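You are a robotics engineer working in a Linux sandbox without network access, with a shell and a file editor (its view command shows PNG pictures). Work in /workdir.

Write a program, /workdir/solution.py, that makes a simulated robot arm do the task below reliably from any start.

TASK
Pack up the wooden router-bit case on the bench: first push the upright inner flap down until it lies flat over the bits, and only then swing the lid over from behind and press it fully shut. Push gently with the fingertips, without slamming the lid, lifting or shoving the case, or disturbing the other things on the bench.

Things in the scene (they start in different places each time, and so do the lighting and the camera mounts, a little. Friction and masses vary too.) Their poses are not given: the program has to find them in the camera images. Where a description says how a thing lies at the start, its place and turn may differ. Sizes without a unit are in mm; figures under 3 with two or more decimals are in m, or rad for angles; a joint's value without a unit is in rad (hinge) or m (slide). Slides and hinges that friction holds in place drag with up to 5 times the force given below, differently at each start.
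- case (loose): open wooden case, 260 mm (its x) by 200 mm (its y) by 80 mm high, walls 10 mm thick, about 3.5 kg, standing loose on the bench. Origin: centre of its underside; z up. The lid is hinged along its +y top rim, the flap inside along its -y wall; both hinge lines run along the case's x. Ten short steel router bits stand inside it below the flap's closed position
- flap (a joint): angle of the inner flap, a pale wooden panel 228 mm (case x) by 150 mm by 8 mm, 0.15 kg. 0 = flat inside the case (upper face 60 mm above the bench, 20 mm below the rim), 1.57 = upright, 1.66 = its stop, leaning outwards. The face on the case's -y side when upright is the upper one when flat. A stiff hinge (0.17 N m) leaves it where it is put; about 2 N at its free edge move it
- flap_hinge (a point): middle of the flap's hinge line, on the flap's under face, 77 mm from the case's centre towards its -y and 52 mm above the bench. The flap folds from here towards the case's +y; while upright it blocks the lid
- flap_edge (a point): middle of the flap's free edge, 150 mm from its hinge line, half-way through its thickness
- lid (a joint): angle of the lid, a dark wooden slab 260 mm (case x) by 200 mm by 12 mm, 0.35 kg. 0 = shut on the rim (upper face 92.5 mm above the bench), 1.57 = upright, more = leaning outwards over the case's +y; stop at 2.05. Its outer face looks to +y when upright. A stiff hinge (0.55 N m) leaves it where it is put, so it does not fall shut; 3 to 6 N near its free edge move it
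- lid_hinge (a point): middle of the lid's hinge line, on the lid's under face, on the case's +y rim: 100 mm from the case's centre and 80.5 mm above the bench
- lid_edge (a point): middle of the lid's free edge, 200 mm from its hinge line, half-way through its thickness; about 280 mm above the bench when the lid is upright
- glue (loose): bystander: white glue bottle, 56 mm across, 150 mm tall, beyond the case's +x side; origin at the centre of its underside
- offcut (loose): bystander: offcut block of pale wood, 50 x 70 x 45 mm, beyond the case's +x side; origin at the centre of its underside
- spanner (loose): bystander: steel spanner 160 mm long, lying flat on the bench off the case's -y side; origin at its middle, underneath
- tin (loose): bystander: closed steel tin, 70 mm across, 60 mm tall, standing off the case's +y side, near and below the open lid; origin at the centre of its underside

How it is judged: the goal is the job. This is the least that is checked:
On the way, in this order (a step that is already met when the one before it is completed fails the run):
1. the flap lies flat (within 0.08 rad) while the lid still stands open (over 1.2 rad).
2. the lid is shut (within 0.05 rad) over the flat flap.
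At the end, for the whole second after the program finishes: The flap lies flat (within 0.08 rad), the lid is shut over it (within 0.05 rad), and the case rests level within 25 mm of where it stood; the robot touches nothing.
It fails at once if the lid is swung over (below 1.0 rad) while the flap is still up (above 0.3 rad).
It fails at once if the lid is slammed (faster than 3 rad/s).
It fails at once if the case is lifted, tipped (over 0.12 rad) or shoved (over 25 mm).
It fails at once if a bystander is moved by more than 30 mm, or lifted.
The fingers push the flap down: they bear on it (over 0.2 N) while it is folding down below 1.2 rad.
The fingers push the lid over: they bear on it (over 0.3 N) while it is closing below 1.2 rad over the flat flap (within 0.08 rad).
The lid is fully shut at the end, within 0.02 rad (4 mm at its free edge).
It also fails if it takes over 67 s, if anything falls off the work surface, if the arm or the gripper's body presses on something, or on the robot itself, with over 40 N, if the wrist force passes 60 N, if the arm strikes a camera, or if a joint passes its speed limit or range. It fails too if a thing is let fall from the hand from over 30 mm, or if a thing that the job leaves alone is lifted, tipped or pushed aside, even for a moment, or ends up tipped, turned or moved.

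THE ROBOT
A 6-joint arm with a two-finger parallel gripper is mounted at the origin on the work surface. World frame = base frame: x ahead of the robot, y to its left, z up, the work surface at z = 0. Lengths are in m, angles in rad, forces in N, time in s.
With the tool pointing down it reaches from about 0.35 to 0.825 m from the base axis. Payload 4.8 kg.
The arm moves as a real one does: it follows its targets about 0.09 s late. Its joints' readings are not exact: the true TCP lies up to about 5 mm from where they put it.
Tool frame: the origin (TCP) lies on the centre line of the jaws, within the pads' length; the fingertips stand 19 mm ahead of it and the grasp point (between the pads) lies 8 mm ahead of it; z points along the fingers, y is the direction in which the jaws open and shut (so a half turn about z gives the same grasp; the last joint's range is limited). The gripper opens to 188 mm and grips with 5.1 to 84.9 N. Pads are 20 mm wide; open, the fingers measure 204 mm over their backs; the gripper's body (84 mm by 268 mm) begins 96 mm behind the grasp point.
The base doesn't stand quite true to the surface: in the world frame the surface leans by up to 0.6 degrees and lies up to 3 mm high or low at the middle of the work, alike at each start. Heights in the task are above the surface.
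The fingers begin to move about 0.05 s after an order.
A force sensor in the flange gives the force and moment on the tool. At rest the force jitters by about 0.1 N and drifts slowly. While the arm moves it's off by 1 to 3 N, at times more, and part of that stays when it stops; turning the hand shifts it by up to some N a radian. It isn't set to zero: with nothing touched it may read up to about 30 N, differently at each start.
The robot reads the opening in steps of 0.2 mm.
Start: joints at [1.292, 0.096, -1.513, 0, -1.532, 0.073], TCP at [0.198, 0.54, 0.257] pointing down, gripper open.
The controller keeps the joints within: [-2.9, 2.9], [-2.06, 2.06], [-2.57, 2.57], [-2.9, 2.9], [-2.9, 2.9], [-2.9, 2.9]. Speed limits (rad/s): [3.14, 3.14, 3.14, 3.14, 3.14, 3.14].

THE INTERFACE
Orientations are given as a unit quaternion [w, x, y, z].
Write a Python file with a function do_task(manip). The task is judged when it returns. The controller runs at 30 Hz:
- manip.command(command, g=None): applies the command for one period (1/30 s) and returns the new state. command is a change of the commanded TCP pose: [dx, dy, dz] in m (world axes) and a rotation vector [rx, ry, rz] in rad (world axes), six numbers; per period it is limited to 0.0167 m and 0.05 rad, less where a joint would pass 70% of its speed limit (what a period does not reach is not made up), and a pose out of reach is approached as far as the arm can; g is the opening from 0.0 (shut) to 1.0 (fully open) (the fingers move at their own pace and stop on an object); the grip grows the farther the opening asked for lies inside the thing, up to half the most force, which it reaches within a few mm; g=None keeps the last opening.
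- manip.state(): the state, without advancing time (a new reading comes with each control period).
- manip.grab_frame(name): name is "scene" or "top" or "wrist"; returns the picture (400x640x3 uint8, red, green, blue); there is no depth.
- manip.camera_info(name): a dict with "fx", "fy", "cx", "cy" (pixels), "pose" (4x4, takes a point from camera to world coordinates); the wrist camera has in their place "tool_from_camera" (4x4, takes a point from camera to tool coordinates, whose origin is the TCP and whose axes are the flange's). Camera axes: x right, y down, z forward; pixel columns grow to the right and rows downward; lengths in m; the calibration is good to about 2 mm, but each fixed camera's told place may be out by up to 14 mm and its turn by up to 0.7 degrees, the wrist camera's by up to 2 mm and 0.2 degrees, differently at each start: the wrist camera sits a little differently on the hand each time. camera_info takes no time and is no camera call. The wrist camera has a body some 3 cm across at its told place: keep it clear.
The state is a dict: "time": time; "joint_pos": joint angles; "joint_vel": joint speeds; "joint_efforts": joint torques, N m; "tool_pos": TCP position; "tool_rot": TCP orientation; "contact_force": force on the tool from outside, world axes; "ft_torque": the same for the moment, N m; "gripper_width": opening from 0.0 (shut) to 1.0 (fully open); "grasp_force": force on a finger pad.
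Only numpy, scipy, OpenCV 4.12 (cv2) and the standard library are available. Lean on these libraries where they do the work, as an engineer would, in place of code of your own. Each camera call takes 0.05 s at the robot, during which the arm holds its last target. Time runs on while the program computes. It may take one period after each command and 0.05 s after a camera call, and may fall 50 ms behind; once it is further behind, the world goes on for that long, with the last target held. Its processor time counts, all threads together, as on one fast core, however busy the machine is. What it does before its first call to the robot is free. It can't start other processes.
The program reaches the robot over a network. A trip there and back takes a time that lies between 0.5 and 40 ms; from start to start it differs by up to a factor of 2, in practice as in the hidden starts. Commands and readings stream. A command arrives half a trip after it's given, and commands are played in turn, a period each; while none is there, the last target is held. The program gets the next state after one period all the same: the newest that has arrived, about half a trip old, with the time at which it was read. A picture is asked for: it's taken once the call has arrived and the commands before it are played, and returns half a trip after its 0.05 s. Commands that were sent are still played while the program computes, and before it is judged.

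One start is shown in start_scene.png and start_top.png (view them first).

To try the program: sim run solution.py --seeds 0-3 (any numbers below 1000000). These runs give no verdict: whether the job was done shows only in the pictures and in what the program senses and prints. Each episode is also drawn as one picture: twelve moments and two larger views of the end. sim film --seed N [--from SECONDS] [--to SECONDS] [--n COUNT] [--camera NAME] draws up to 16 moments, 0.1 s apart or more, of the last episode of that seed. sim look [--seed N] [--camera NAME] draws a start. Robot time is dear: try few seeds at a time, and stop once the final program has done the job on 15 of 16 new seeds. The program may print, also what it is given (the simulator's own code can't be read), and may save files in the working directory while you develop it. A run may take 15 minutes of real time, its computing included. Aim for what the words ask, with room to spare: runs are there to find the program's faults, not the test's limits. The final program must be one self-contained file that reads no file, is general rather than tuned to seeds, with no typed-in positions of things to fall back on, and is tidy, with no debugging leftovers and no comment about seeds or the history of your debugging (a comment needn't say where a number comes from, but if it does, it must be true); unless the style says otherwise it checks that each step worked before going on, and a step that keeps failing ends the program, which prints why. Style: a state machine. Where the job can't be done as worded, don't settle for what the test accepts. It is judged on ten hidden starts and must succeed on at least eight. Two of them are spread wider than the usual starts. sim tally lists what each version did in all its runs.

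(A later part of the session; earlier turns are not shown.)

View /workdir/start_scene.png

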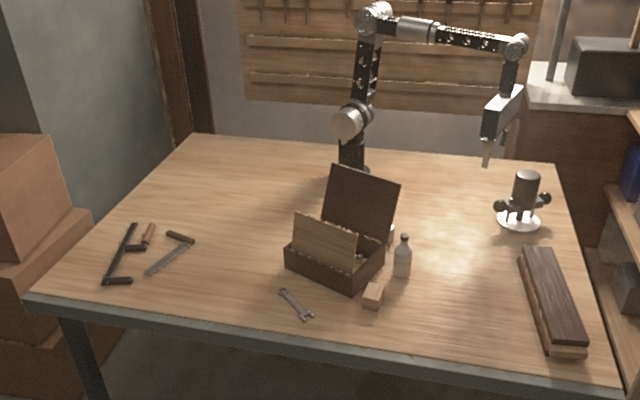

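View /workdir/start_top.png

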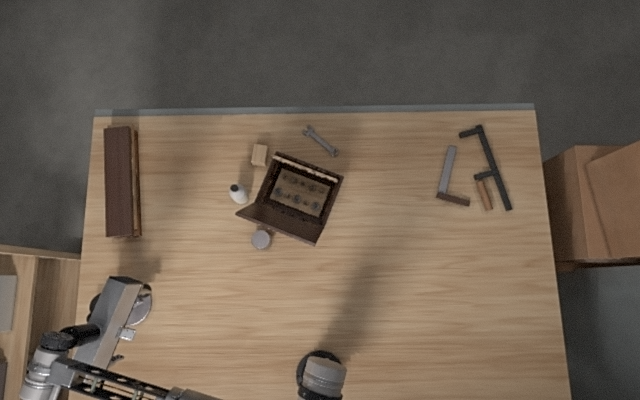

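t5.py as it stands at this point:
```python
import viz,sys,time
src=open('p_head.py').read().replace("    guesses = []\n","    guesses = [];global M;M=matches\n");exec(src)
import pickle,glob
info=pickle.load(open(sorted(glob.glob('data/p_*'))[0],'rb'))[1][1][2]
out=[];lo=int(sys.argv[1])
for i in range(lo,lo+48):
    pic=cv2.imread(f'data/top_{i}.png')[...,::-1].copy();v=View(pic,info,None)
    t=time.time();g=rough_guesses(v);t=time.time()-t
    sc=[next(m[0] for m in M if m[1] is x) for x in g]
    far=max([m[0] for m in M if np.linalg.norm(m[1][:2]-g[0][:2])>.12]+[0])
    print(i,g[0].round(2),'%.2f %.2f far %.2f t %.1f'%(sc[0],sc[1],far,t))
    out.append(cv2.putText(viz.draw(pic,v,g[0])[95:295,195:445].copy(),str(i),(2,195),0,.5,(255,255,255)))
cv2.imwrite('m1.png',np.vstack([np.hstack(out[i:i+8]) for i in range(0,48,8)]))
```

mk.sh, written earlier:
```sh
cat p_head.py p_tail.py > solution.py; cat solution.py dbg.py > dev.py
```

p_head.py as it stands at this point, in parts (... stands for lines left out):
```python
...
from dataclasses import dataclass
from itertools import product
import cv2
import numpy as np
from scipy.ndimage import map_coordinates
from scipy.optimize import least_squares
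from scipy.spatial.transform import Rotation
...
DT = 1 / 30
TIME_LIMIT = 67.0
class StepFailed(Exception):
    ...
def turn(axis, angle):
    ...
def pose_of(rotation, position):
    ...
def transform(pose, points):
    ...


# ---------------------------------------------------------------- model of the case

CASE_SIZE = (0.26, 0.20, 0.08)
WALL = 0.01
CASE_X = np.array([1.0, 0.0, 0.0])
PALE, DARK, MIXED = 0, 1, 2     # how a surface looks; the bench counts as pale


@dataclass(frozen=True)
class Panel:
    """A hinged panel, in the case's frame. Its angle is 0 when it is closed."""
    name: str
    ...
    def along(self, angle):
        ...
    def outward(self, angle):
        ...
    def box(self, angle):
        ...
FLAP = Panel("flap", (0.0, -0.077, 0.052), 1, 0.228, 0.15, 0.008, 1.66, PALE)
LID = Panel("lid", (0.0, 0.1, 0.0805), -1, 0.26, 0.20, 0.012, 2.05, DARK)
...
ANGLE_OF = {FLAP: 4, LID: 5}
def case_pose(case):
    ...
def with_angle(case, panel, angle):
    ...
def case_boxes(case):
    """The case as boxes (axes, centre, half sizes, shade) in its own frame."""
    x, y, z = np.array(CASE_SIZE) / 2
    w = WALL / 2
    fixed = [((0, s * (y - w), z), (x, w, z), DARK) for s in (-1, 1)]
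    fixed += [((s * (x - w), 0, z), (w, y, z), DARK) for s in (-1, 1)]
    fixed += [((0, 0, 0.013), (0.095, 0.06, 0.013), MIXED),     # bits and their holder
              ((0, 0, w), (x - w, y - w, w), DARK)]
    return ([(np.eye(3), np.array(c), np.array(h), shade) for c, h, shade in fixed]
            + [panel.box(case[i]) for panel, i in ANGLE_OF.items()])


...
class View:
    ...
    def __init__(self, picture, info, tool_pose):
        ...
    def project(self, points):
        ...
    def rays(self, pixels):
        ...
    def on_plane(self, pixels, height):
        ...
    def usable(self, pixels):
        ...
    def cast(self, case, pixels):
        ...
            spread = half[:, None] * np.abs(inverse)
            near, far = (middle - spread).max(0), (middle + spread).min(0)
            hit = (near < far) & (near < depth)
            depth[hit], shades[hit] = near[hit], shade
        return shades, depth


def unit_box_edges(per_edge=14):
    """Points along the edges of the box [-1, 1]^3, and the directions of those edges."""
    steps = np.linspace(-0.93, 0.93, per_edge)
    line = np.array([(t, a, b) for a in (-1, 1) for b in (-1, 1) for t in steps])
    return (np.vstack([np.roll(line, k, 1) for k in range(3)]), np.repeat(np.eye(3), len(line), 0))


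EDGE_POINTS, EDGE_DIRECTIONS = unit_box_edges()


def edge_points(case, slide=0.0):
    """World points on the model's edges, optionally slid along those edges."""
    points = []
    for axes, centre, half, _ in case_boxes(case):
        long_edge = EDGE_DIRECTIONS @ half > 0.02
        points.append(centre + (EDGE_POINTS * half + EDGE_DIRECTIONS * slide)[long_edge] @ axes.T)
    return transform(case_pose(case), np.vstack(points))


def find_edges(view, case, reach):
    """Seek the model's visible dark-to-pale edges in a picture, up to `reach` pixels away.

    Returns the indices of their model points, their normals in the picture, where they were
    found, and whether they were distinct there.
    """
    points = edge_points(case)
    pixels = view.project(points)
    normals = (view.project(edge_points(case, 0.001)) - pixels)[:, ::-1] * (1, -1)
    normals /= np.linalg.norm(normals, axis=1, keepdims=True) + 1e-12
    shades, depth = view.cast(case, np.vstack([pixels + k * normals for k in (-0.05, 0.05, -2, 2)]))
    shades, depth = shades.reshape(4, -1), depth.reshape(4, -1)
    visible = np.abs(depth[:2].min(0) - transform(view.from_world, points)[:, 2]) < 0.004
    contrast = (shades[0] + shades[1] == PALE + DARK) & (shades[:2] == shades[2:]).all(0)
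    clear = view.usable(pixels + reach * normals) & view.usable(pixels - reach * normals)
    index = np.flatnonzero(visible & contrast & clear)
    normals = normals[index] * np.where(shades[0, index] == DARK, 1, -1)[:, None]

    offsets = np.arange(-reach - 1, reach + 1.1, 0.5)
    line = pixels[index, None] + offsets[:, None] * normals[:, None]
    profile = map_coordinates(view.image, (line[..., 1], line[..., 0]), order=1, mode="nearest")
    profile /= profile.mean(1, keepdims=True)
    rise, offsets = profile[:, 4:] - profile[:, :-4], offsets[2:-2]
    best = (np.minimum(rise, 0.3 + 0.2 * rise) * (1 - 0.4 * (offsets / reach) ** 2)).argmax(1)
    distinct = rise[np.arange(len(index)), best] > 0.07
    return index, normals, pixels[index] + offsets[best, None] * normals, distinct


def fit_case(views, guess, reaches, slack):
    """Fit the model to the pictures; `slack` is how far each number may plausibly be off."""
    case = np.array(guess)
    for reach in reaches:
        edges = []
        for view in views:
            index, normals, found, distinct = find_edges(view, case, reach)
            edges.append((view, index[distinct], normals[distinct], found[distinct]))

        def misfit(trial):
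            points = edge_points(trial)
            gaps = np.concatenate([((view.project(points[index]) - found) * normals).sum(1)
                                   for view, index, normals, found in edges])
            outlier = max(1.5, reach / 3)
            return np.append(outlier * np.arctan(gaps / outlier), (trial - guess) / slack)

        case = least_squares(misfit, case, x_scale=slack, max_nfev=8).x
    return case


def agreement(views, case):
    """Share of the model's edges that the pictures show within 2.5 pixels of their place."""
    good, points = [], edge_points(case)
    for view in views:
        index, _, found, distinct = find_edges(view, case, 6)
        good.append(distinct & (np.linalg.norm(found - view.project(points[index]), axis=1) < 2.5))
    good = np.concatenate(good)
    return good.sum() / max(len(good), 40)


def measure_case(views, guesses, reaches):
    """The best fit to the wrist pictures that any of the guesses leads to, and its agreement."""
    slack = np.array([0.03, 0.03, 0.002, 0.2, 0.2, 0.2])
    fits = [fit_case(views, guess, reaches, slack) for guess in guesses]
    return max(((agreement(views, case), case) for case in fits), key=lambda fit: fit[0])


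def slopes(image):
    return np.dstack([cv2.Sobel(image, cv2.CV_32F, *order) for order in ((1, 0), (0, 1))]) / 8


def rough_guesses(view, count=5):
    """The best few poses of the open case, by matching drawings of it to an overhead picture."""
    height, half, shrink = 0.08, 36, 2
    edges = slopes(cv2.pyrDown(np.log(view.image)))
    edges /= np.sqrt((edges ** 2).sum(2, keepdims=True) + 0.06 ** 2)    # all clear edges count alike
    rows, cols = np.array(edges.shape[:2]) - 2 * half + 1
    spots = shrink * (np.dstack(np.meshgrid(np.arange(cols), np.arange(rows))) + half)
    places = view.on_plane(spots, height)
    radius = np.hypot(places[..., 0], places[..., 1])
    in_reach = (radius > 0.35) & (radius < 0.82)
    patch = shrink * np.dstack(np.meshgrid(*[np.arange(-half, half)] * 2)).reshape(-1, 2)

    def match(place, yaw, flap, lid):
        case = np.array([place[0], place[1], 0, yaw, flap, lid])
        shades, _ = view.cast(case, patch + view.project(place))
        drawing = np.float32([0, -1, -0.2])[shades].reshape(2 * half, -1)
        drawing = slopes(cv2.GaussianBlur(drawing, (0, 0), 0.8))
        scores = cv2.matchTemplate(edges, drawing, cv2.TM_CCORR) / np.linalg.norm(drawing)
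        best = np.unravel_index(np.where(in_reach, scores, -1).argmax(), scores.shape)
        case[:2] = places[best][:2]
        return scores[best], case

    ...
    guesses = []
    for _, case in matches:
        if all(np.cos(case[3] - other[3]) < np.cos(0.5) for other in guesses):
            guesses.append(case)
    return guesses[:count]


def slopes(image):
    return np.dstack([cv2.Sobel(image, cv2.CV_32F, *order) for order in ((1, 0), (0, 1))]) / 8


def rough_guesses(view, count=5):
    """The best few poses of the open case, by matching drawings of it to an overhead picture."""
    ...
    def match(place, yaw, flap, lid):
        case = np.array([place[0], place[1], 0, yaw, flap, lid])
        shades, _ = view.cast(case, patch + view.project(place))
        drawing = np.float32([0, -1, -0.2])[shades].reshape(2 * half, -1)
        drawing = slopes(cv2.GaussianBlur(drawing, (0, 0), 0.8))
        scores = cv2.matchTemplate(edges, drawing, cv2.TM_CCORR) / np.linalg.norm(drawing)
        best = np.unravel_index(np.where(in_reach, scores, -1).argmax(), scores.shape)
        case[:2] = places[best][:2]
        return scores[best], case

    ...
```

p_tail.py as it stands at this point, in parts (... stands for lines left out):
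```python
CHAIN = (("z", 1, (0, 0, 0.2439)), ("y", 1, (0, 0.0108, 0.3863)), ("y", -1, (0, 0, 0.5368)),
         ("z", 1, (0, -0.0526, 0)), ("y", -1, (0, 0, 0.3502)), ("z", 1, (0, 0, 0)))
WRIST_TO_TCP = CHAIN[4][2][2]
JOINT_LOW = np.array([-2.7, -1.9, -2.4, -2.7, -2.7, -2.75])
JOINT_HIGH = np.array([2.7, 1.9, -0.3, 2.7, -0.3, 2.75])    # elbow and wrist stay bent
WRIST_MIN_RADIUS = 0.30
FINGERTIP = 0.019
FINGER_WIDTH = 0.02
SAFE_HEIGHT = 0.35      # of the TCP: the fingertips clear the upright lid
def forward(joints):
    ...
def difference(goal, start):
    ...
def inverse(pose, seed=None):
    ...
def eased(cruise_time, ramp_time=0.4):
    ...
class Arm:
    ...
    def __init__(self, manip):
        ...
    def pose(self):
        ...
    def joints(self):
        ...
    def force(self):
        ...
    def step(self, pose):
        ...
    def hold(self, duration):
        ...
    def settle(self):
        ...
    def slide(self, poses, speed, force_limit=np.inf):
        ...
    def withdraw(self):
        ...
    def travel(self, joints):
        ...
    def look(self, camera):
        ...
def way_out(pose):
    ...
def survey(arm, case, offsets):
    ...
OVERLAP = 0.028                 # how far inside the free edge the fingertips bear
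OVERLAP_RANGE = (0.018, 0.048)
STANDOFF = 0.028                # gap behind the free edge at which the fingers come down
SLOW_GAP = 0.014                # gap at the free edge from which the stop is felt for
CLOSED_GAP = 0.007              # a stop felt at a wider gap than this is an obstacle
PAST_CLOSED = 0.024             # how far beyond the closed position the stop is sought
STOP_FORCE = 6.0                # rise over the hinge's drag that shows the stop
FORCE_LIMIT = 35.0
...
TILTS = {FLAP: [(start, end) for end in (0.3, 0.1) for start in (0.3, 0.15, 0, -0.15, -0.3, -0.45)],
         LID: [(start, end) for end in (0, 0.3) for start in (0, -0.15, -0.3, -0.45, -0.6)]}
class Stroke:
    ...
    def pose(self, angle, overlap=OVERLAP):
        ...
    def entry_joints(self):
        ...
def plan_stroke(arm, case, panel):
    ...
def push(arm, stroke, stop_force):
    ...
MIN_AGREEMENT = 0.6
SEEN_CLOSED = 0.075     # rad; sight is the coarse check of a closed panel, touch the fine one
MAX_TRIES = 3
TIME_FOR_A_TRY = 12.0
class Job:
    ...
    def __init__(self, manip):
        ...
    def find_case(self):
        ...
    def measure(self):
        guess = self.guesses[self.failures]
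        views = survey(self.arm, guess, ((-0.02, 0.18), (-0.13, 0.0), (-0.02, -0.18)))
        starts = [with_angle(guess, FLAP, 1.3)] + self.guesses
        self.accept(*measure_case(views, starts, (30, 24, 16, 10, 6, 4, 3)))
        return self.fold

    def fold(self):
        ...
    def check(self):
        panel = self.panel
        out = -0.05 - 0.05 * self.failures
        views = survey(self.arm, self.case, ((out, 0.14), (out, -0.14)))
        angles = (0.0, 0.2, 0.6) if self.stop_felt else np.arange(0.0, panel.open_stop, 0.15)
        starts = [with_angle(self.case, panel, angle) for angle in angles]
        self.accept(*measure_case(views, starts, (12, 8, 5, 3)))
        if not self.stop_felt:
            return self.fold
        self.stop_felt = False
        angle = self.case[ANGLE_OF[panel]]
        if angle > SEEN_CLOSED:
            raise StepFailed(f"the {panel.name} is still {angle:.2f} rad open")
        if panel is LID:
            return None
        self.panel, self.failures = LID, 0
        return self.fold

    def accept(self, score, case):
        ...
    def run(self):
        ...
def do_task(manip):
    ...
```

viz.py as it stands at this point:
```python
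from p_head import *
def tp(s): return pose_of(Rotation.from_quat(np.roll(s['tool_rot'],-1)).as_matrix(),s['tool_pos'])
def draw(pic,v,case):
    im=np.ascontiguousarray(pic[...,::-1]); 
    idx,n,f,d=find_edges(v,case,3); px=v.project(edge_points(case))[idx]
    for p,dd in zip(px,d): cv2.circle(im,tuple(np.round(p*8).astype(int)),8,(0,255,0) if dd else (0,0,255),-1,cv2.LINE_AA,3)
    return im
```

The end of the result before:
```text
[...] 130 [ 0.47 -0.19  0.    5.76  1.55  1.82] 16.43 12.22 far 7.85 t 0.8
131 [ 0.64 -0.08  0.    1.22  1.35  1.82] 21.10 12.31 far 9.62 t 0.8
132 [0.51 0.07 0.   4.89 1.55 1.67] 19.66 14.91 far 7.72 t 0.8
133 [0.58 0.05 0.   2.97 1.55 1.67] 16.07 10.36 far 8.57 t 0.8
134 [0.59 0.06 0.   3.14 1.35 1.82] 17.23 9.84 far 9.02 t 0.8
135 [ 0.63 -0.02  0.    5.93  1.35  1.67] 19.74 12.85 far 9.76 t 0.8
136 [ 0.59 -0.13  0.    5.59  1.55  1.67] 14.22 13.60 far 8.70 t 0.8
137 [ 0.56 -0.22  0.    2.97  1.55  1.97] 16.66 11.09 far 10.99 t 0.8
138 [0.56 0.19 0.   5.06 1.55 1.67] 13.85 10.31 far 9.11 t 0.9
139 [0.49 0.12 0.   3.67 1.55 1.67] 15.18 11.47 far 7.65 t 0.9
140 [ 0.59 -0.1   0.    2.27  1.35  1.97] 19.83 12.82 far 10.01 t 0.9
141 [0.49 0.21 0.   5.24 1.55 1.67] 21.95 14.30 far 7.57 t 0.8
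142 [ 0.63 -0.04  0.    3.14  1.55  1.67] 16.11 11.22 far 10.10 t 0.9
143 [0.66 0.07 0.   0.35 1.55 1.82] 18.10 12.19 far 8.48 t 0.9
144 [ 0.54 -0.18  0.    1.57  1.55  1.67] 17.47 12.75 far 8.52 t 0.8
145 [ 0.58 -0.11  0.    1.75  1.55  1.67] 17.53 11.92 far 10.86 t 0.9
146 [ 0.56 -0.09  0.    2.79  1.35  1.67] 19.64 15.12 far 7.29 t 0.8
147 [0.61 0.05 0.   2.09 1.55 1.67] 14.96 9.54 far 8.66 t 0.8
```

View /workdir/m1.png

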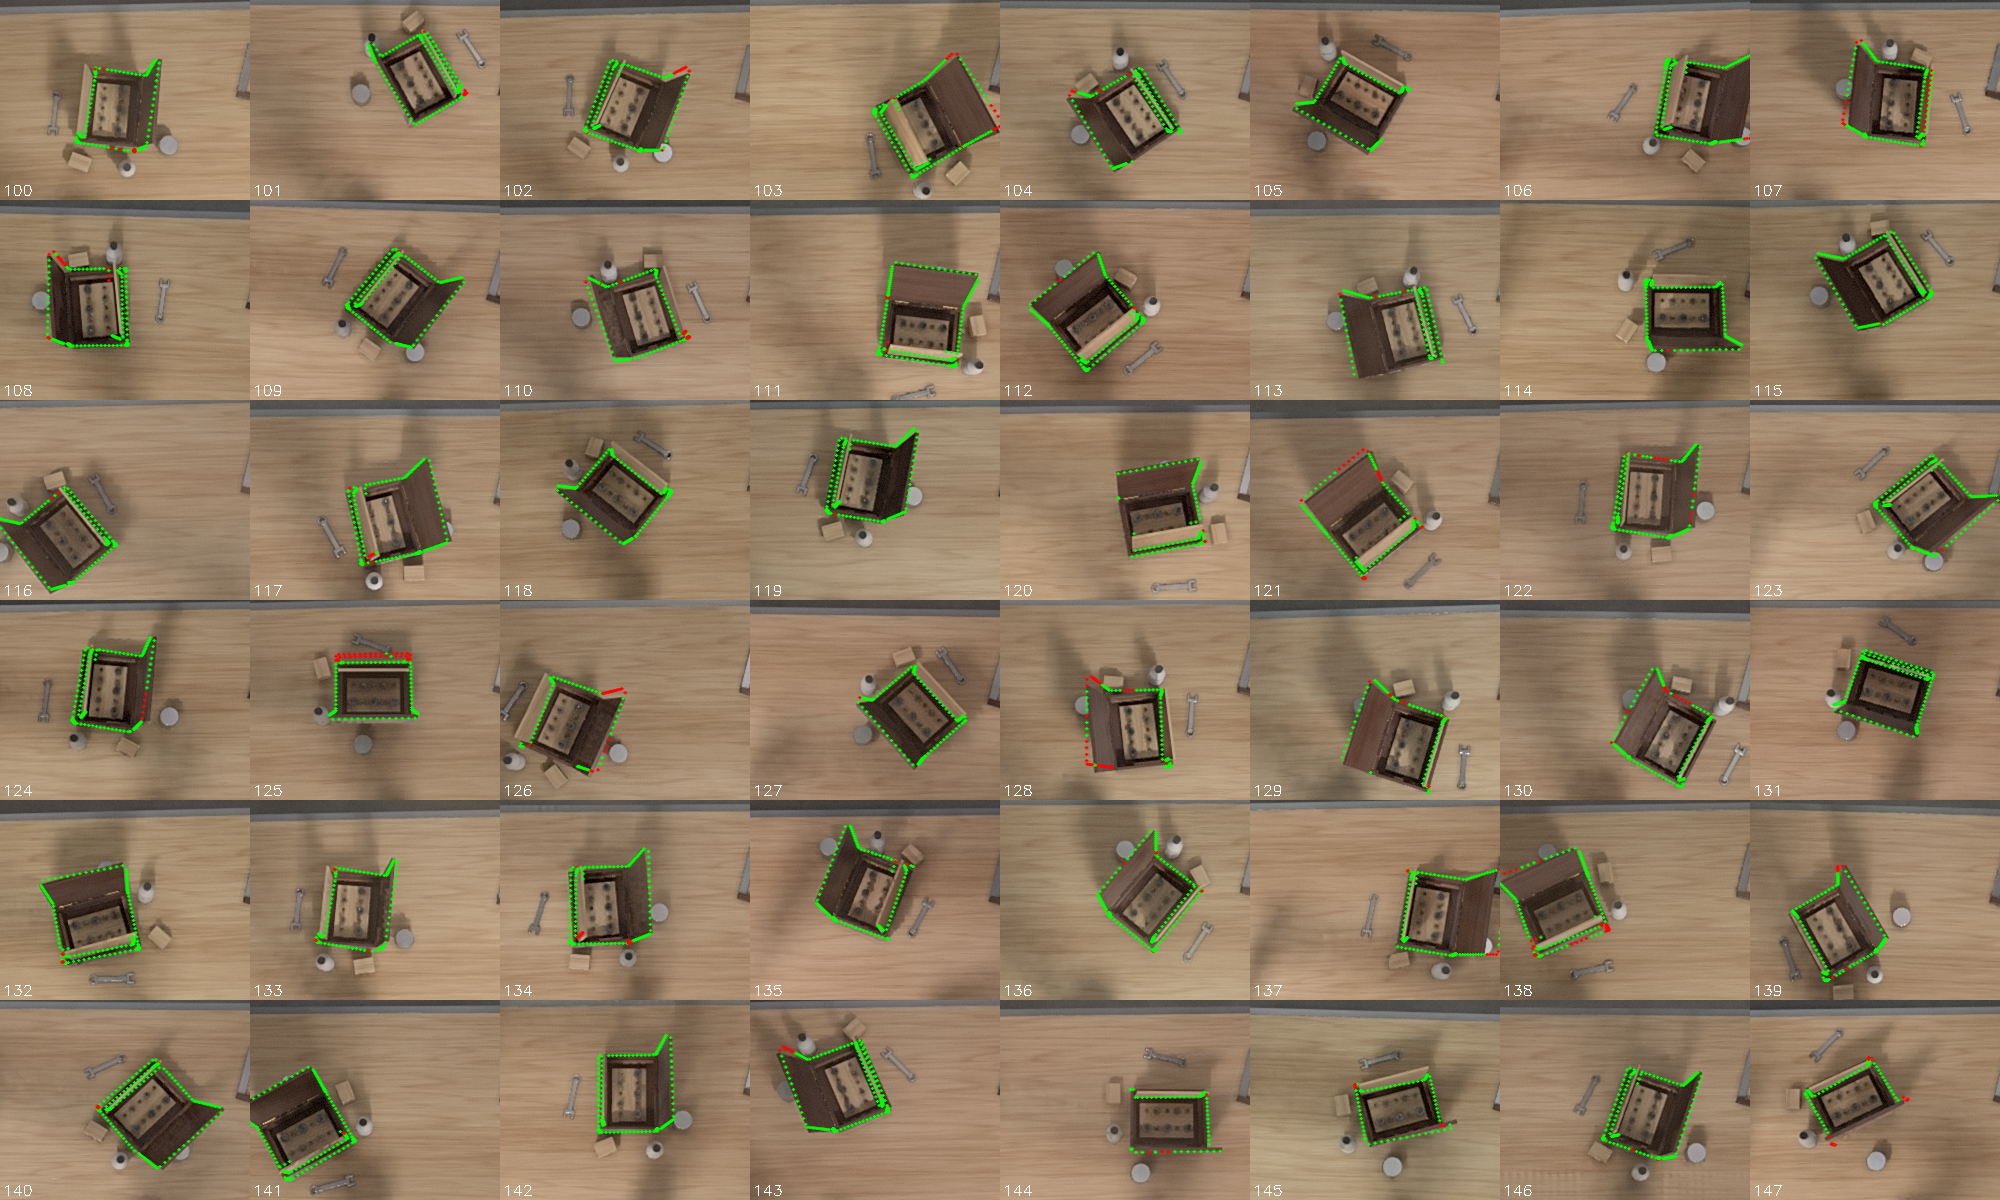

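```bash
cd /workdir; sh mk.sh; sim run dev.py --seeds 125,136
cat dev.py > fault.py; cat >> fault.py <<'E'
_p2=push;_seen=set()
def push(arm,stroke,*a):
    if stroke.panel not in _seen:
        _seen.add(stroke.panel);op=stroke.pose
        def pose(angle,overlap=OVERLAP):
            if angle<(0.7 if stroke.panel is FLAP else 1.3): raise StepFailed('injected')
            return op(angle,overlap)
        stroke.pose=pose
    return _p2(arm,stroke,*a)
E
sim run fault.py --seeds 129
cat > t7.py <<'E'
from viz import *
import pickle,glob
rng=np.random.default_rng(0);R=(30,24,16,10,6,4,3)
for f in sorted(glob.glob('data/r_*')):
    log,fr,pu=pickle.load(open(f,'rb'))
    V=[View(x[1],x[2],tp(x[3])) for x in fr[:4]]
    g=rough_guesses(V[0]);a,c=measure_case(V[1:],[with_angle(g[0],FLAP,1.3)]+g,R)
    res=[]
    for k in range(20):
        s=c+rng.uniform(-1,1,6)*[.035,.035,0,.15,.2,.15]
        b,d=measure_case(V[1:],[s],R);res.append((b,np.linalg.norm(d[:2]-c[:2]),abs(d[4]-c[4]),abs(d[5]-c[5])))
    res=np.array(res);bad=(res[:,1]>.004)|(res[:,2:].max(1)>.05)
    print(round(a,2),c.round(3),(g[0]-c).round(2),'others',[round(float(measure_case(V[1:],[x],R)[0]),2) for x in g[1:]],'bad',res[bad].round(3).tolist())
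E
python3 t7.py
```

```text
seed 125: ran (44.08 s, 2.37 s of it while the program computed)
  peaks (forces smoothed over 0.04 s; joint_speed as a share of its limit): {'wrist_N': 14.54, 'joint_speed': 0.22}
  printed:
    case at (0.604, -0.003, -0.001), yaw 1.54, flap 1.331, lid 1.629, 87% of its edges seen
    t=13.4 tilt (0.15, 0.3) -1 q [ 0.04  0.58 -1.05  0.01 -1.67  0.07]
    flap: stop felt at -0.084 rad with 13.0 N
      end force [ -0.9  -0.9 -14.3]
    case at (0.604, -0.002, 0.000), yaw 1.55, flap -0.005, lid 1.626, 98% of its edges seen
    t=29.0 tilt (0, 0) -1 q [ 0.09 -0.25 -1.83  0.   -1.56  0.12]
    lid: stop felt at -0.018 rad with 10.1 N
      end force [  0.6  -5.4 -11.3]
    case at (0.604, -0.002, -0.000), yaw 1.54, flap -0.005, lid -0.005, 96% of its edges seen
    the case is packed
seed 136: ran (44.6 s, 2.38 s of it while the program computed)
  peaks (forces smoothed over 0.04 s; joint_speed as a share of its limit): {'wrist_N': 15.15, 'joint_speed': 0.33}
  printed:
    case at (0.569, -0.116, -0.000), yaw 5.57, flap 1.640, lid 1.641, 80% of its edges seen
    t=13.9 tilt (0.3, 0.3) 1 q [-0.53 -0.04 -1.8   0.31 -1.35 -1.45]
    flap: stop felt at -0.030 rad with 11.1 N
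      end force [  6.8  -0.5 -13.9]
    case at (0.569, -0.114, 0.001), yaw 5.57, flap -0.049, lid 1.636, 88% of its edges seen
    t=29.3 tilt (0, 0) 1 q [ 0.08  0.36 -1.19 -0.   -1.59 -0.78]
    lid: stop felt at -0.034 rad with 9.9 N
      end force [ -0.1  -0.3 -11.7]
    case at (0.570, -0.114, -0.002), yaw 5.58, flap -0.049, lid 0.032, 81% of its edges seen
    the case is packed
seed 125 drawn, picture: /workdir/pics/film_9_125.png
seed 136 drawn, picture: /workdir/pics/film_9_136.png
2 run
seed 129: ran (58.58 s, 4.04 s of it while the program computed)
  peaks (forces smoothed over 0.04 s; joint_speed as a share of its limit): {'wrist_N': 16.12, 'joint_speed': 0.33}
  printed:
    case at (0.439, -0.109, -0.001), yaw 5.94, flap 1.521, lid 1.929, 87% of its edges seen
    t=13.8 tilt (0.3, 0.3) 1 q [-0.63 -0.11 -1.86  0.29 -1.49 -1.9 ]
      end force [ 2.2  0.  -1.6]
    fold failed: injected
    case at (0.442, -0.109, -0.000), yaw 5.95, flap 0.793, lid 1.930, 93% of its edges seen
    t=26.7 tilt (0.3, 0.3) 1 q [-0.44 -0.17 -1.93  0.3  -1.42 -1.73]
    flap: stop felt at -0.034 rad with 11.5 N
      end force [  3.   -0.9 -13.8]
    case at (0.442, -0.107, 0.002), yaw 5.94, flap 0.820, lid 1.924, 86% of its edges seen
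    check failed: the flap is still 0.82 rad open
    case at (0.441, -0.106, 0.002), yaw 5.94, flap 0.872, lid 1.897, 89% of its edges seen
    t=45.6 tilt (0.3, 0.3) 1 q [-0.47 -0.17 -1.92  0.3  -1.44 -1.75]
    flap: stop felt at -0.070 rad with 13.9 N
      end force [  1.3   0.6 -16.8]
    case at (0.442, -0.107, 0.004), yaw 5.94, flap 0.836, lid 1.928, 86% of its edges seen
    check failed: the flap is still 0.84 rad open
    giving up after 3 tries: the flap is still 0.84 rad open
seed 129 drawn, picture: /workdir/pics/film_10_129.png
1 run
0.86 [5.750e-01 1.600e-01 1.000e-03 1.484e+00 1.398e+00 1.792e+00] [-0.    0.02 -0.   -0.09 -0.05  0.03] others [0.36, 0.4, 0.47, 0.27] bad [[0.736, 0.0, 0.523, 0.002], [0.376, 0.027, 1.549, 0.034]]
0.97 [ 0.656 -0.047 -0.     0.649  1.355  1.846] [ 0.01 -0.    0.    0.05 -0.01 -0.03] others [0.4, 0.32, 0.26, 0.0] bad [[0.904, 0.0, 0.014, 0.057], [0.782, 0.001, 0.116, 0.003], [0.772, 0.0, 0.001, 0.348]]
0.81 [4.940e-01 8.600e-02 1.000e-03 3.995e+00 1.335e+00 1.694e+00] [ 0.   -0.01 -0.    0.02  0.01 -0.02] others [0.45, 0.42, 0.23, 0.37] bad [[0.643, 0.011, 0.486, 0.064], [0.606, 0.001, 0.282, 0.059], [0.516, 0.009, 0.724, 0.038]]
0.99 [5.270e-01 1.710e-01 2.000e-03 5.024e+00 1.362e+00 1.753e+00] [ 0.01 -0.01 -0.    0.04 -0.01 -0.08] others [0.58, 0.48, 0.47, 0.26] bad [[0.866, 0.0, 0.914, 0.001]]
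0.85 [ 6.430e-01 -1.300e-01 -2.000e-03  2.549e+00  1.366e+00  1.819e+00] [-0.02 -0.    0.    0.07 -0.02  0.  ] others [0.29, 0.42, 0.33, 0.07] bad [[0.429, 0.037, 0.017, 0.024], [0.683, 0.0, 0.199, 0.0], [0.432, 0.029, 0.012, 0.017], [0.697, 0.0, 1.469, 0.0]]
0.91 [ 6.500e-01 -5.600e-02 -1.000e-03  3.108e+00  1.552e+00  1.990e+00] [ 0.01 -0.    0.    0.03 -0.   -0.02] others [0.3, 0.28, 0.25, 0.2] bad [[0.679, 0.001, 0.64, 0.003]]
0.87 [ 6.040e-01 -3.000e-03 -1.000e-03  1.543e+00  1.331e+00  1.629e+00] [-0.01 -0.    0.    0.03  0.02  0.34] others [0.49, 0.29, 0.39, 0.23] bad [[0.738, 0.0, 0.167, 0.0], [0.698, 0.0, 0.0, 0.347]]
0.8 [ 0.569 -0.116 -0.     5.571  1.64   1.641] [ 0.01  0.    0.    0.01 -0.09  0.03] others [0.53, 0.25, 0.16, 0.07] bad [[0.779, 0.0, 0.218, 0.001], [0.788, 0.0, 0.218, 0.002]]
0.87 [ 4.390e-01 -1.090e-01 -1.000e-03  5.944e+00  1.521e+00  1.929e+00] [-0.01 -0.01  0.   -0.01  0.03  0.04] others [0.39, 0.39, 0.29, 0.01] bad []
```

```bash
cd /workdir; cat > t8.py <<'E'
from viz import *
import pickle,glob
log,fr,pu=pickle.load(open(sorted(glob.glob('data/r_*'))[-1],'rb'))
o=[]
for i,a0 in ((4,.8),(6,0),(6,.8)):
    W=fr[i:i+2];vs=[View(x[1],x[2],tp(x[3])) for x in W]
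    a,c=measure_case(vs,[np.array([.442,-.109,0,5.95,a0,1.93])],(12,8,5,3));print(a,c)
    o.append(np.hstack([cv2.resize(draw(x[1],v,c)[:260,160:500],None,fx=1.6,fy=1.6) for x,v in zip(W,vs)]))
cv2.imwrite('m1.png',np.vstack(o))
E
python3 t8.py
```

View /workdir/m1.png

```text
0.9277566539923955 [ 4.41687066e-01 -1.09377945e-01  1.12541559e-04  5.94659465e+00
  7.95675916e-01  1.93210844e+00]
0.8445945945945946 [ 4.41224017e-01 -1.10681745e-01  1.13362272e-03  5.94739814e+00
 -3.44902220e-02  1.94233812e+00]
0.8620689655172413 [ 4.42093554e-01 -1.07064759e-01  1.69409808e-03  5.94490557e+00
  8.19479595e-01  1.92322174e+00]
```

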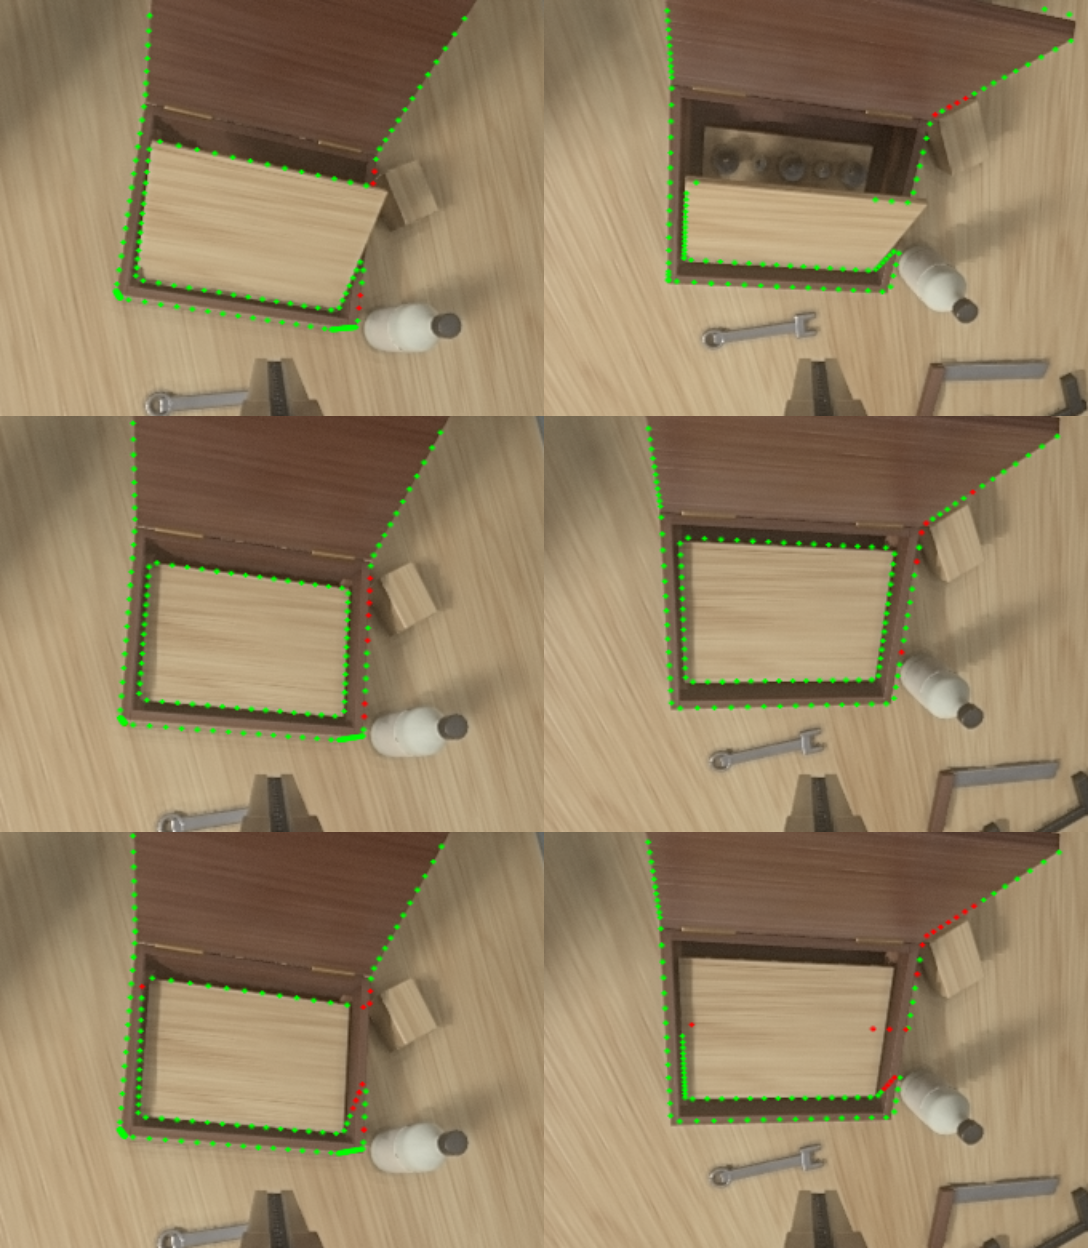

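```bash
cd /workdir; python3 - <<'E'
def rep(a,b):
    global s
    assert s.count(a)==1,a
    s=s.replace(a,b)
s=open('p_head.py').read()
rep("PALE, DARK, MIXED = 0, 1, 2     # how","PALE, DARK = 0, 1     # how")
rep("0.013), MIXED),     # bits and their holder","0.013), PALE),      # the bits' holder")
rep("np.float32([0, -1, -0.2])[shades].reshape","np.float32(shades == PALE).reshape")
rep('''def unit_box_edges(per_edge=14):''','''POINTS_PER_EDGE = 14


def unit_box_edges():''')
rep("np.linspace(-0.93, 0.93, per_edge)","(np.arange(POINTS_PER_EDGE) + 0.5) * 2 / POINTS_PER_EDGE - 1")
a=s.index("def edge_points");b=s.index("def slopes")
s=s[:a]+'''def edge_points(case, slide=0.0):
    """World points on the model's long edges, optionally slid along them by a share of a step."""
    unit = EDGE_POINTS + EDGE_DIRECTIONS * slide * 2 / POINTS_PER_EDGE
    points = [centre + (unit * half)[EDGE_DIRECTIONS @ half > 0.02] @ axes.T
              for axes, centre, half, _ in case_boxes(case)]
    return transform(case_pose(case), np.vstack(points))


class Edges:
    """The model's visible dark-to-pale edges, sought in a picture up to `reach` pixels away."""

    def __init__(self, view, case, reach):
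        points = edge_points(case)
        pixels = view.project(points)
        steps = view.project(edge_points(case, 0.5)) - view.project(edge_points(case, -0.5))
        lengths = np.linalg.norm(steps, axis=1) + 1e-9
        normals = steps[:, ::-1] * (1, -1) / lengths[:, None]
        beside = np.vstack([pixels + k * normals for k in (-0.05, 0.05, -2, 2)])
        shades, depth = (a.reshape(4, -1) for a in view.cast(case, beside))
        visible = np.abs(depth[:2].min(0) - transform(view.from_world, points)[:, 2]) < 0.004
        contrast = (shades[0] != shades[1]) & (shades[:2] == shades[2:]).all(0)
        clear = view.usable(pixels + reach * normals) & view.usable(pixels - reach * normals)
        self.view = view
        self.index = index = np.flatnonzero(visible & contrast & clear)
        self.lengths = lengths[index]
        self.normals = normals[index] * np.where(shades[0, index] == DARK, 1, -1)[:, None]

        offsets = np.arange(-reach - 1, reach + 1.1, 0.5)
        line = pixels[index, None] + offsets[:, None] * self.normals[:, None]
        profile = map_coordinates(view.image, (line[..., 1], line[..., 0]), order=1, mode="nearest")
        profile /= profile.mean(1, keepdims=True)
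        rise, offsets = profile[:, 4:] - profile[:, :-4], offsets[2:-2]
        best = (np.minimum(rise, 0.3 + 0.2 * rise) * (1 - 0.4 * (offsets / reach) ** 2)).argmax(1)
        self.offsets = offsets[best]
        self.found = pixels[index] + self.offsets[:, None] * self.normals
        self.distinct = rise[np.arange(len(index)), best] > 0.07

    def misfit(self, points, outlier):
        """Weighted distances from the model's points to the edges found, capped for outliers."""
        gaps = ((self.view.project(points[self.index]) - self.found) * self.normals).sum(1)
        return self.distinct * np.sqrt(self.lengths / 10) * outlier * np.arctan(gaps / outlier)


def fit_case(views, guess, reaches):
    """Fit the model to the pictures, seeking its edges within ever shorter reaches."""
    slack = np.array([0.03, 0.03, 0.002, 0.2, 0.2, 0.2])    # how far the guess may be off
    case = guess
    for reach in reaches:
        found = [Edges(view, case, reach) for view in views]

        def misfit(trial):
            points = edge_points(trial)
            return np.concatenate([edges.misfit(points, max(1.5, reach / 3)) for edges in found]
                                  + [(trial - guess) / slack])

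        case = least_squares(misfit, case, x_scale=slack, max_nfev=8).x
    return case


def edges_seen(views, case):
    """Lengths, in pixels, of the model's edges that the pictures do and do not show."""
    lengths = np.zeros(2)
    for view in views:
        edges = Edges(view, case, 4)
        seen = edges.distinct * np.clip((3.5 - np.abs(edges.offsets)) / 2, 0, 1)
        lengths += np.array([seen, 1 - seen]) @ edges.lengths
    return lengths


def measure_case(views, guesses, reaches, panels):
    """The best fit that the guesses lead to, and the share of its edges that is seen.

    Each of `panels` is also tried over its whole range, so its angle does not hang on a guess.
    """
    def evidence(case):
        return edges_seen(views, case) @ (1, -1)

    case = max((fit_case(views, guess, reaches) for guess in guesses), key=evidence)
    for panel in panels:
        angles = np.arange(0, panel.open_stop + 0.04, 0.04)
        swept = max((with_angle(case, panel, angle) for angle in angles), key=evidence)
        case = max(case, fit_case(views, swept, (6, 4, 3)), key=evidence)
    seen, missing = edges_seen(views, case)
    return seen / max(seen + missing, 400), case


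'''+s[b:]
open('p_head.py','w').write(s)
s=open('p_tail.py').read()
rep('''        guess = self.guesses[self.failures]
        views = survey(self.arm, guess, ((-0.02, 0.18), (-0.13, 0.0), (-0.02, -0.18)))
        starts = [with_angle(guess, FLAP, 1.3)] + self.guesses
        self.accept(*measure_case(views, starts, (30, 24, 16, 10, 6, 4, 3)))
''','''        guess = self.guesses[self.failures]
        views = survey(self.arm, guess, ((-0.02, 0.18), (-0.13, 0.0), (-0.02, -0.18)))
        starts = self.guesses + [guess + (*shift, 0, 0, 0, 0)
                                 for shift in product((-0.015, 0.015), repeat=2)]
        self.accept(*measure_case(views, starts, (30, 24, 16, 10, 6, 4, 3), (LID, FLAP)))
''')
rep("angles = (0.0, 0.2, 0.6) if self.stop_felt else np.arange(0.0, panel.open_stop, 0.15)","angles = [0.0] if self.stop_felt else np.linspace(0.0, panel.open_stop, 6)")
rep("starts, (12, 8, 5, 3)))","starts, (12, 8, 5, 3), [panel]))")
open('p_tail.py','w').write(s)
s=open('viz.py').read()
rep("idx,n,f,d=find_edges(v,case,3);","e=Edges(v,case,3);idx=e.index;d=e.distinct;")
open('viz.py','w').write(s)
E
sh mk.sh
cat > t7.py <<'E'
from viz import *
import pickle,glob,time,sys
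from multiprocessing import Pool
R=(30,24,16,10,6,4,3);np.set_printoptions(suppress=True,linewidth=200)
def one(f):
    rng=np.random.default_rng(0)
    log,fr,pu=pickle.load(open(f,'rb'))
    V=[View(x[1],x[2],tp(x[3])) for x in fr]
    g=rough_guesses(V[0]);t=time.process_time()
    st=lambda g:g+[g[0]+(*s,0,0,0,0) for s in product((-.015,.015),repeat=2)]
    a,c=measure_case(V[1:4],st(g),R,(LID,FLAP));t=time.process_time()-t
    res=[]
    for k in range(8):
        s=c+rng.uniform(-1,1,6)*[.035,.035,0,.15,.25,.25]
        b,d=measure_case(V[1:4],st([s]),R,(LID,FLAP));res.append((b,np.linalg.norm(d[:2]-c[:2]),abs(d[4]-c[4]),abs(d[5]-c[5])))
    res=np.array(res);bad=(res[:,1]>.004)|(res[:,2:].max(1)>.05)
    o=f"{a:.2f} {c.round(3)} t{t:.1f} others {[round(float(measure_case(V[1:4],[x],R,(LID,FLAP))[0]),2) for x in g[1:]]} bad {res[bad].round(3).tolist()}"
    for i in range(4,len(V),2):
        p=LID if len(V)==8 and i==6 else FLAP
        a,c=measure_case(V[i:i+2],[with_angle(c,p,0)],(12,8,5,3),[p]);o+=f"\n      {p.name} {a:.2f} {c.round(3)}"
    return o
print(*Pool(4).map(one,sorted(glob.glob('data/r_*'))),sep='\n')
E
OMP_NUM_THREADS=1 python3 t7.py
for s in $(seq 200 247); do f=$(sim look --seed $s --camera top | cut -d' ' -f2); cp $f data/top_$s.png; done; python3 t5.py 200 | awk '{print $1,$(NF-5),$(NF-4),$(NF-2)}' | paste - - - - - -
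```

View /workdir/m1.png

```text
0.92 [0.575 0.16  0.001 1.485 1.4   1.791] t1.3 others [0.55, 0.43, 0.29, 0.32] bad []
      flap 0.97 [0.576 0.16  0.    1.485 0.005 1.793]
      lid 0.90 [ 0.576  0.161  0.001  1.484  0.005 -0.006]
0.96 [ 0.656 -0.047  0.     0.649  1.358  1.842] t1.1 others [0.55, 0.29, 0.37, 0.0] bad []
      flap 0.97 [ 0.657 -0.046 -0.001  0.647  0.006  1.85 ]
      lid 0.95 [ 0.657 -0.046 -0.     0.645  0.006 -0.017]
0.95 [ 0.494  0.086 -0.     3.991  1.329  1.703] t1.2 others [0.46, 0.38, 0.56, 0.3] bad []
      flap 0.95 [0.496 0.088 0.001 3.99  0.006 1.699]
      lid 0.88 [ 0.497  0.088 -0.003  4.003  0.006  0.037]
0.98 [0.526 0.171 0.002 5.022 1.358 1.754] t1.2 others [0.93, 0.33, 0.5, 0.44] bad []
      flap 0.99 [0.526 0.171 0.002 5.022 0.006 1.762]
      lid 0.99 [ 0.526  0.172  0.002  5.027  0.006 -0.002]
0.93 [ 0.643 -0.13  -0.002  2.549  1.361  1.823] t1.2 others [0.43, 0.58, 0.42, 0.0] bad []
      flap 0.99 [ 0.647 -0.13  -0.001  2.55   0.012  1.826]
      lid 0.91 [ 0.648 -0.129 -0.001  2.549  0.012 -0.019]
0.95 [ 0.65  -0.056 -0.001  3.108  1.552  1.988] t1.2 others [0.49, 0.4, 0.22, 0.23] bad []
      flap 0.98 [ 0.653 -0.051  0.002  3.107  0.016  1.991]
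      lid 0.94 [ 0.653 -0.052  0.001  3.108  0.016  0.012]
0.94 [ 0.603 -0.002 -0.     1.543  1.331  1.627] t1.3 others [0.62, 0.48, 0.49, 0.62] bad []
      flap 0.99 [ 0.604 -0.002  0.     1.545 -0.005  1.624]
      lid 0.94 [ 0.604 -0.002 -0.     1.544 -0.005 -0.006]
0.90 [ 0.569 -0.116 -0.001  5.572  1.636  1.646] t1.2 others [0.62, 0.29, 0.3, 0.05] bad []
      flap 0.83 [ 0.568 -0.115  0.     5.577 -0.018  1.643]
      lid 0.71 [ 0.57  -0.114 -0.004  5.582 -0.018  0.041]
0.93 [ 0.439 -0.11  -0.001  5.945  1.509  1.929] t1.2 others [0.51, 0.32, 0.37, 0.17] bad []
      flap 0.88 [ 0.441 -0.111 -0.002  5.949  0.766  1.931]
      flap 0.84 [ 0.441 -0.112 -0.001  5.946  0.004  1.947]
      flap 0.85 [ 0.44  -0.111 -0.001  5.946 -0.002  1.931]
      flap 0.84 [ 0.44  -0.111  0.     5.945 -0.006  1.946]
200 20.40 13.56 9.00	201 18.88 10.20 9.11	202 20.63 12.84 7.80	203 20.84 11.72 8.28	204 20.49 15.02 12.21	205 21.88 15.50 8.06
206 20.41 11.53 8.29	207 16.15 14.95 7.88	208 20.40 13.43 10.37	209 17.43 10.67 8.69	210 20.51 12.94 7.77	211 20.23 12.01 9.24
212 17.67 11.04 10.43	213 15.09 11.80 8.83	214 15.27 10.39 8.70	215 19.55 10.90 10.09	216 17.41 13.74 10.05	217 19.03 11.88 8.41
218 18.66 10.65 10.24	219 17.69 11.95 10.70	220 17.32 12.31 9.29	221 18.07 12.00 8.14	222 20.17 11.57 8.65	223 18.47 12.23 11.95
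224 18.28 12.20 10.34	225 18.45 11.59 9.72	226 19.15 11.92 9.11	227 19.22 12.73 8.42	228 16.96 11.34 8.18	229 17.71 11.59 6.83
230 19.12 12.07 9.68	231 17.62 11.22 8.59	232 15.94 12.87 8.00	233 20.20 14.05 7.49	234 18.87 12.99 8.30	235 14.19 12.55 8.48
236 18.62 13.70 11.68	237 18.15 11.65 11.65	238 21.63 14.57 8.16	239 21.94 14.53 8.87	240 19.66 12.65 11.41	241 22.63 13.65 10.64
242 20.57 13.13 9.82	243 15.78 10.38 9.70	244 13.98 12.95 8.52	245 21.54 10.87 9.92	246 19.64 11.75 8.12	247 21.32 13.56 10.87
```

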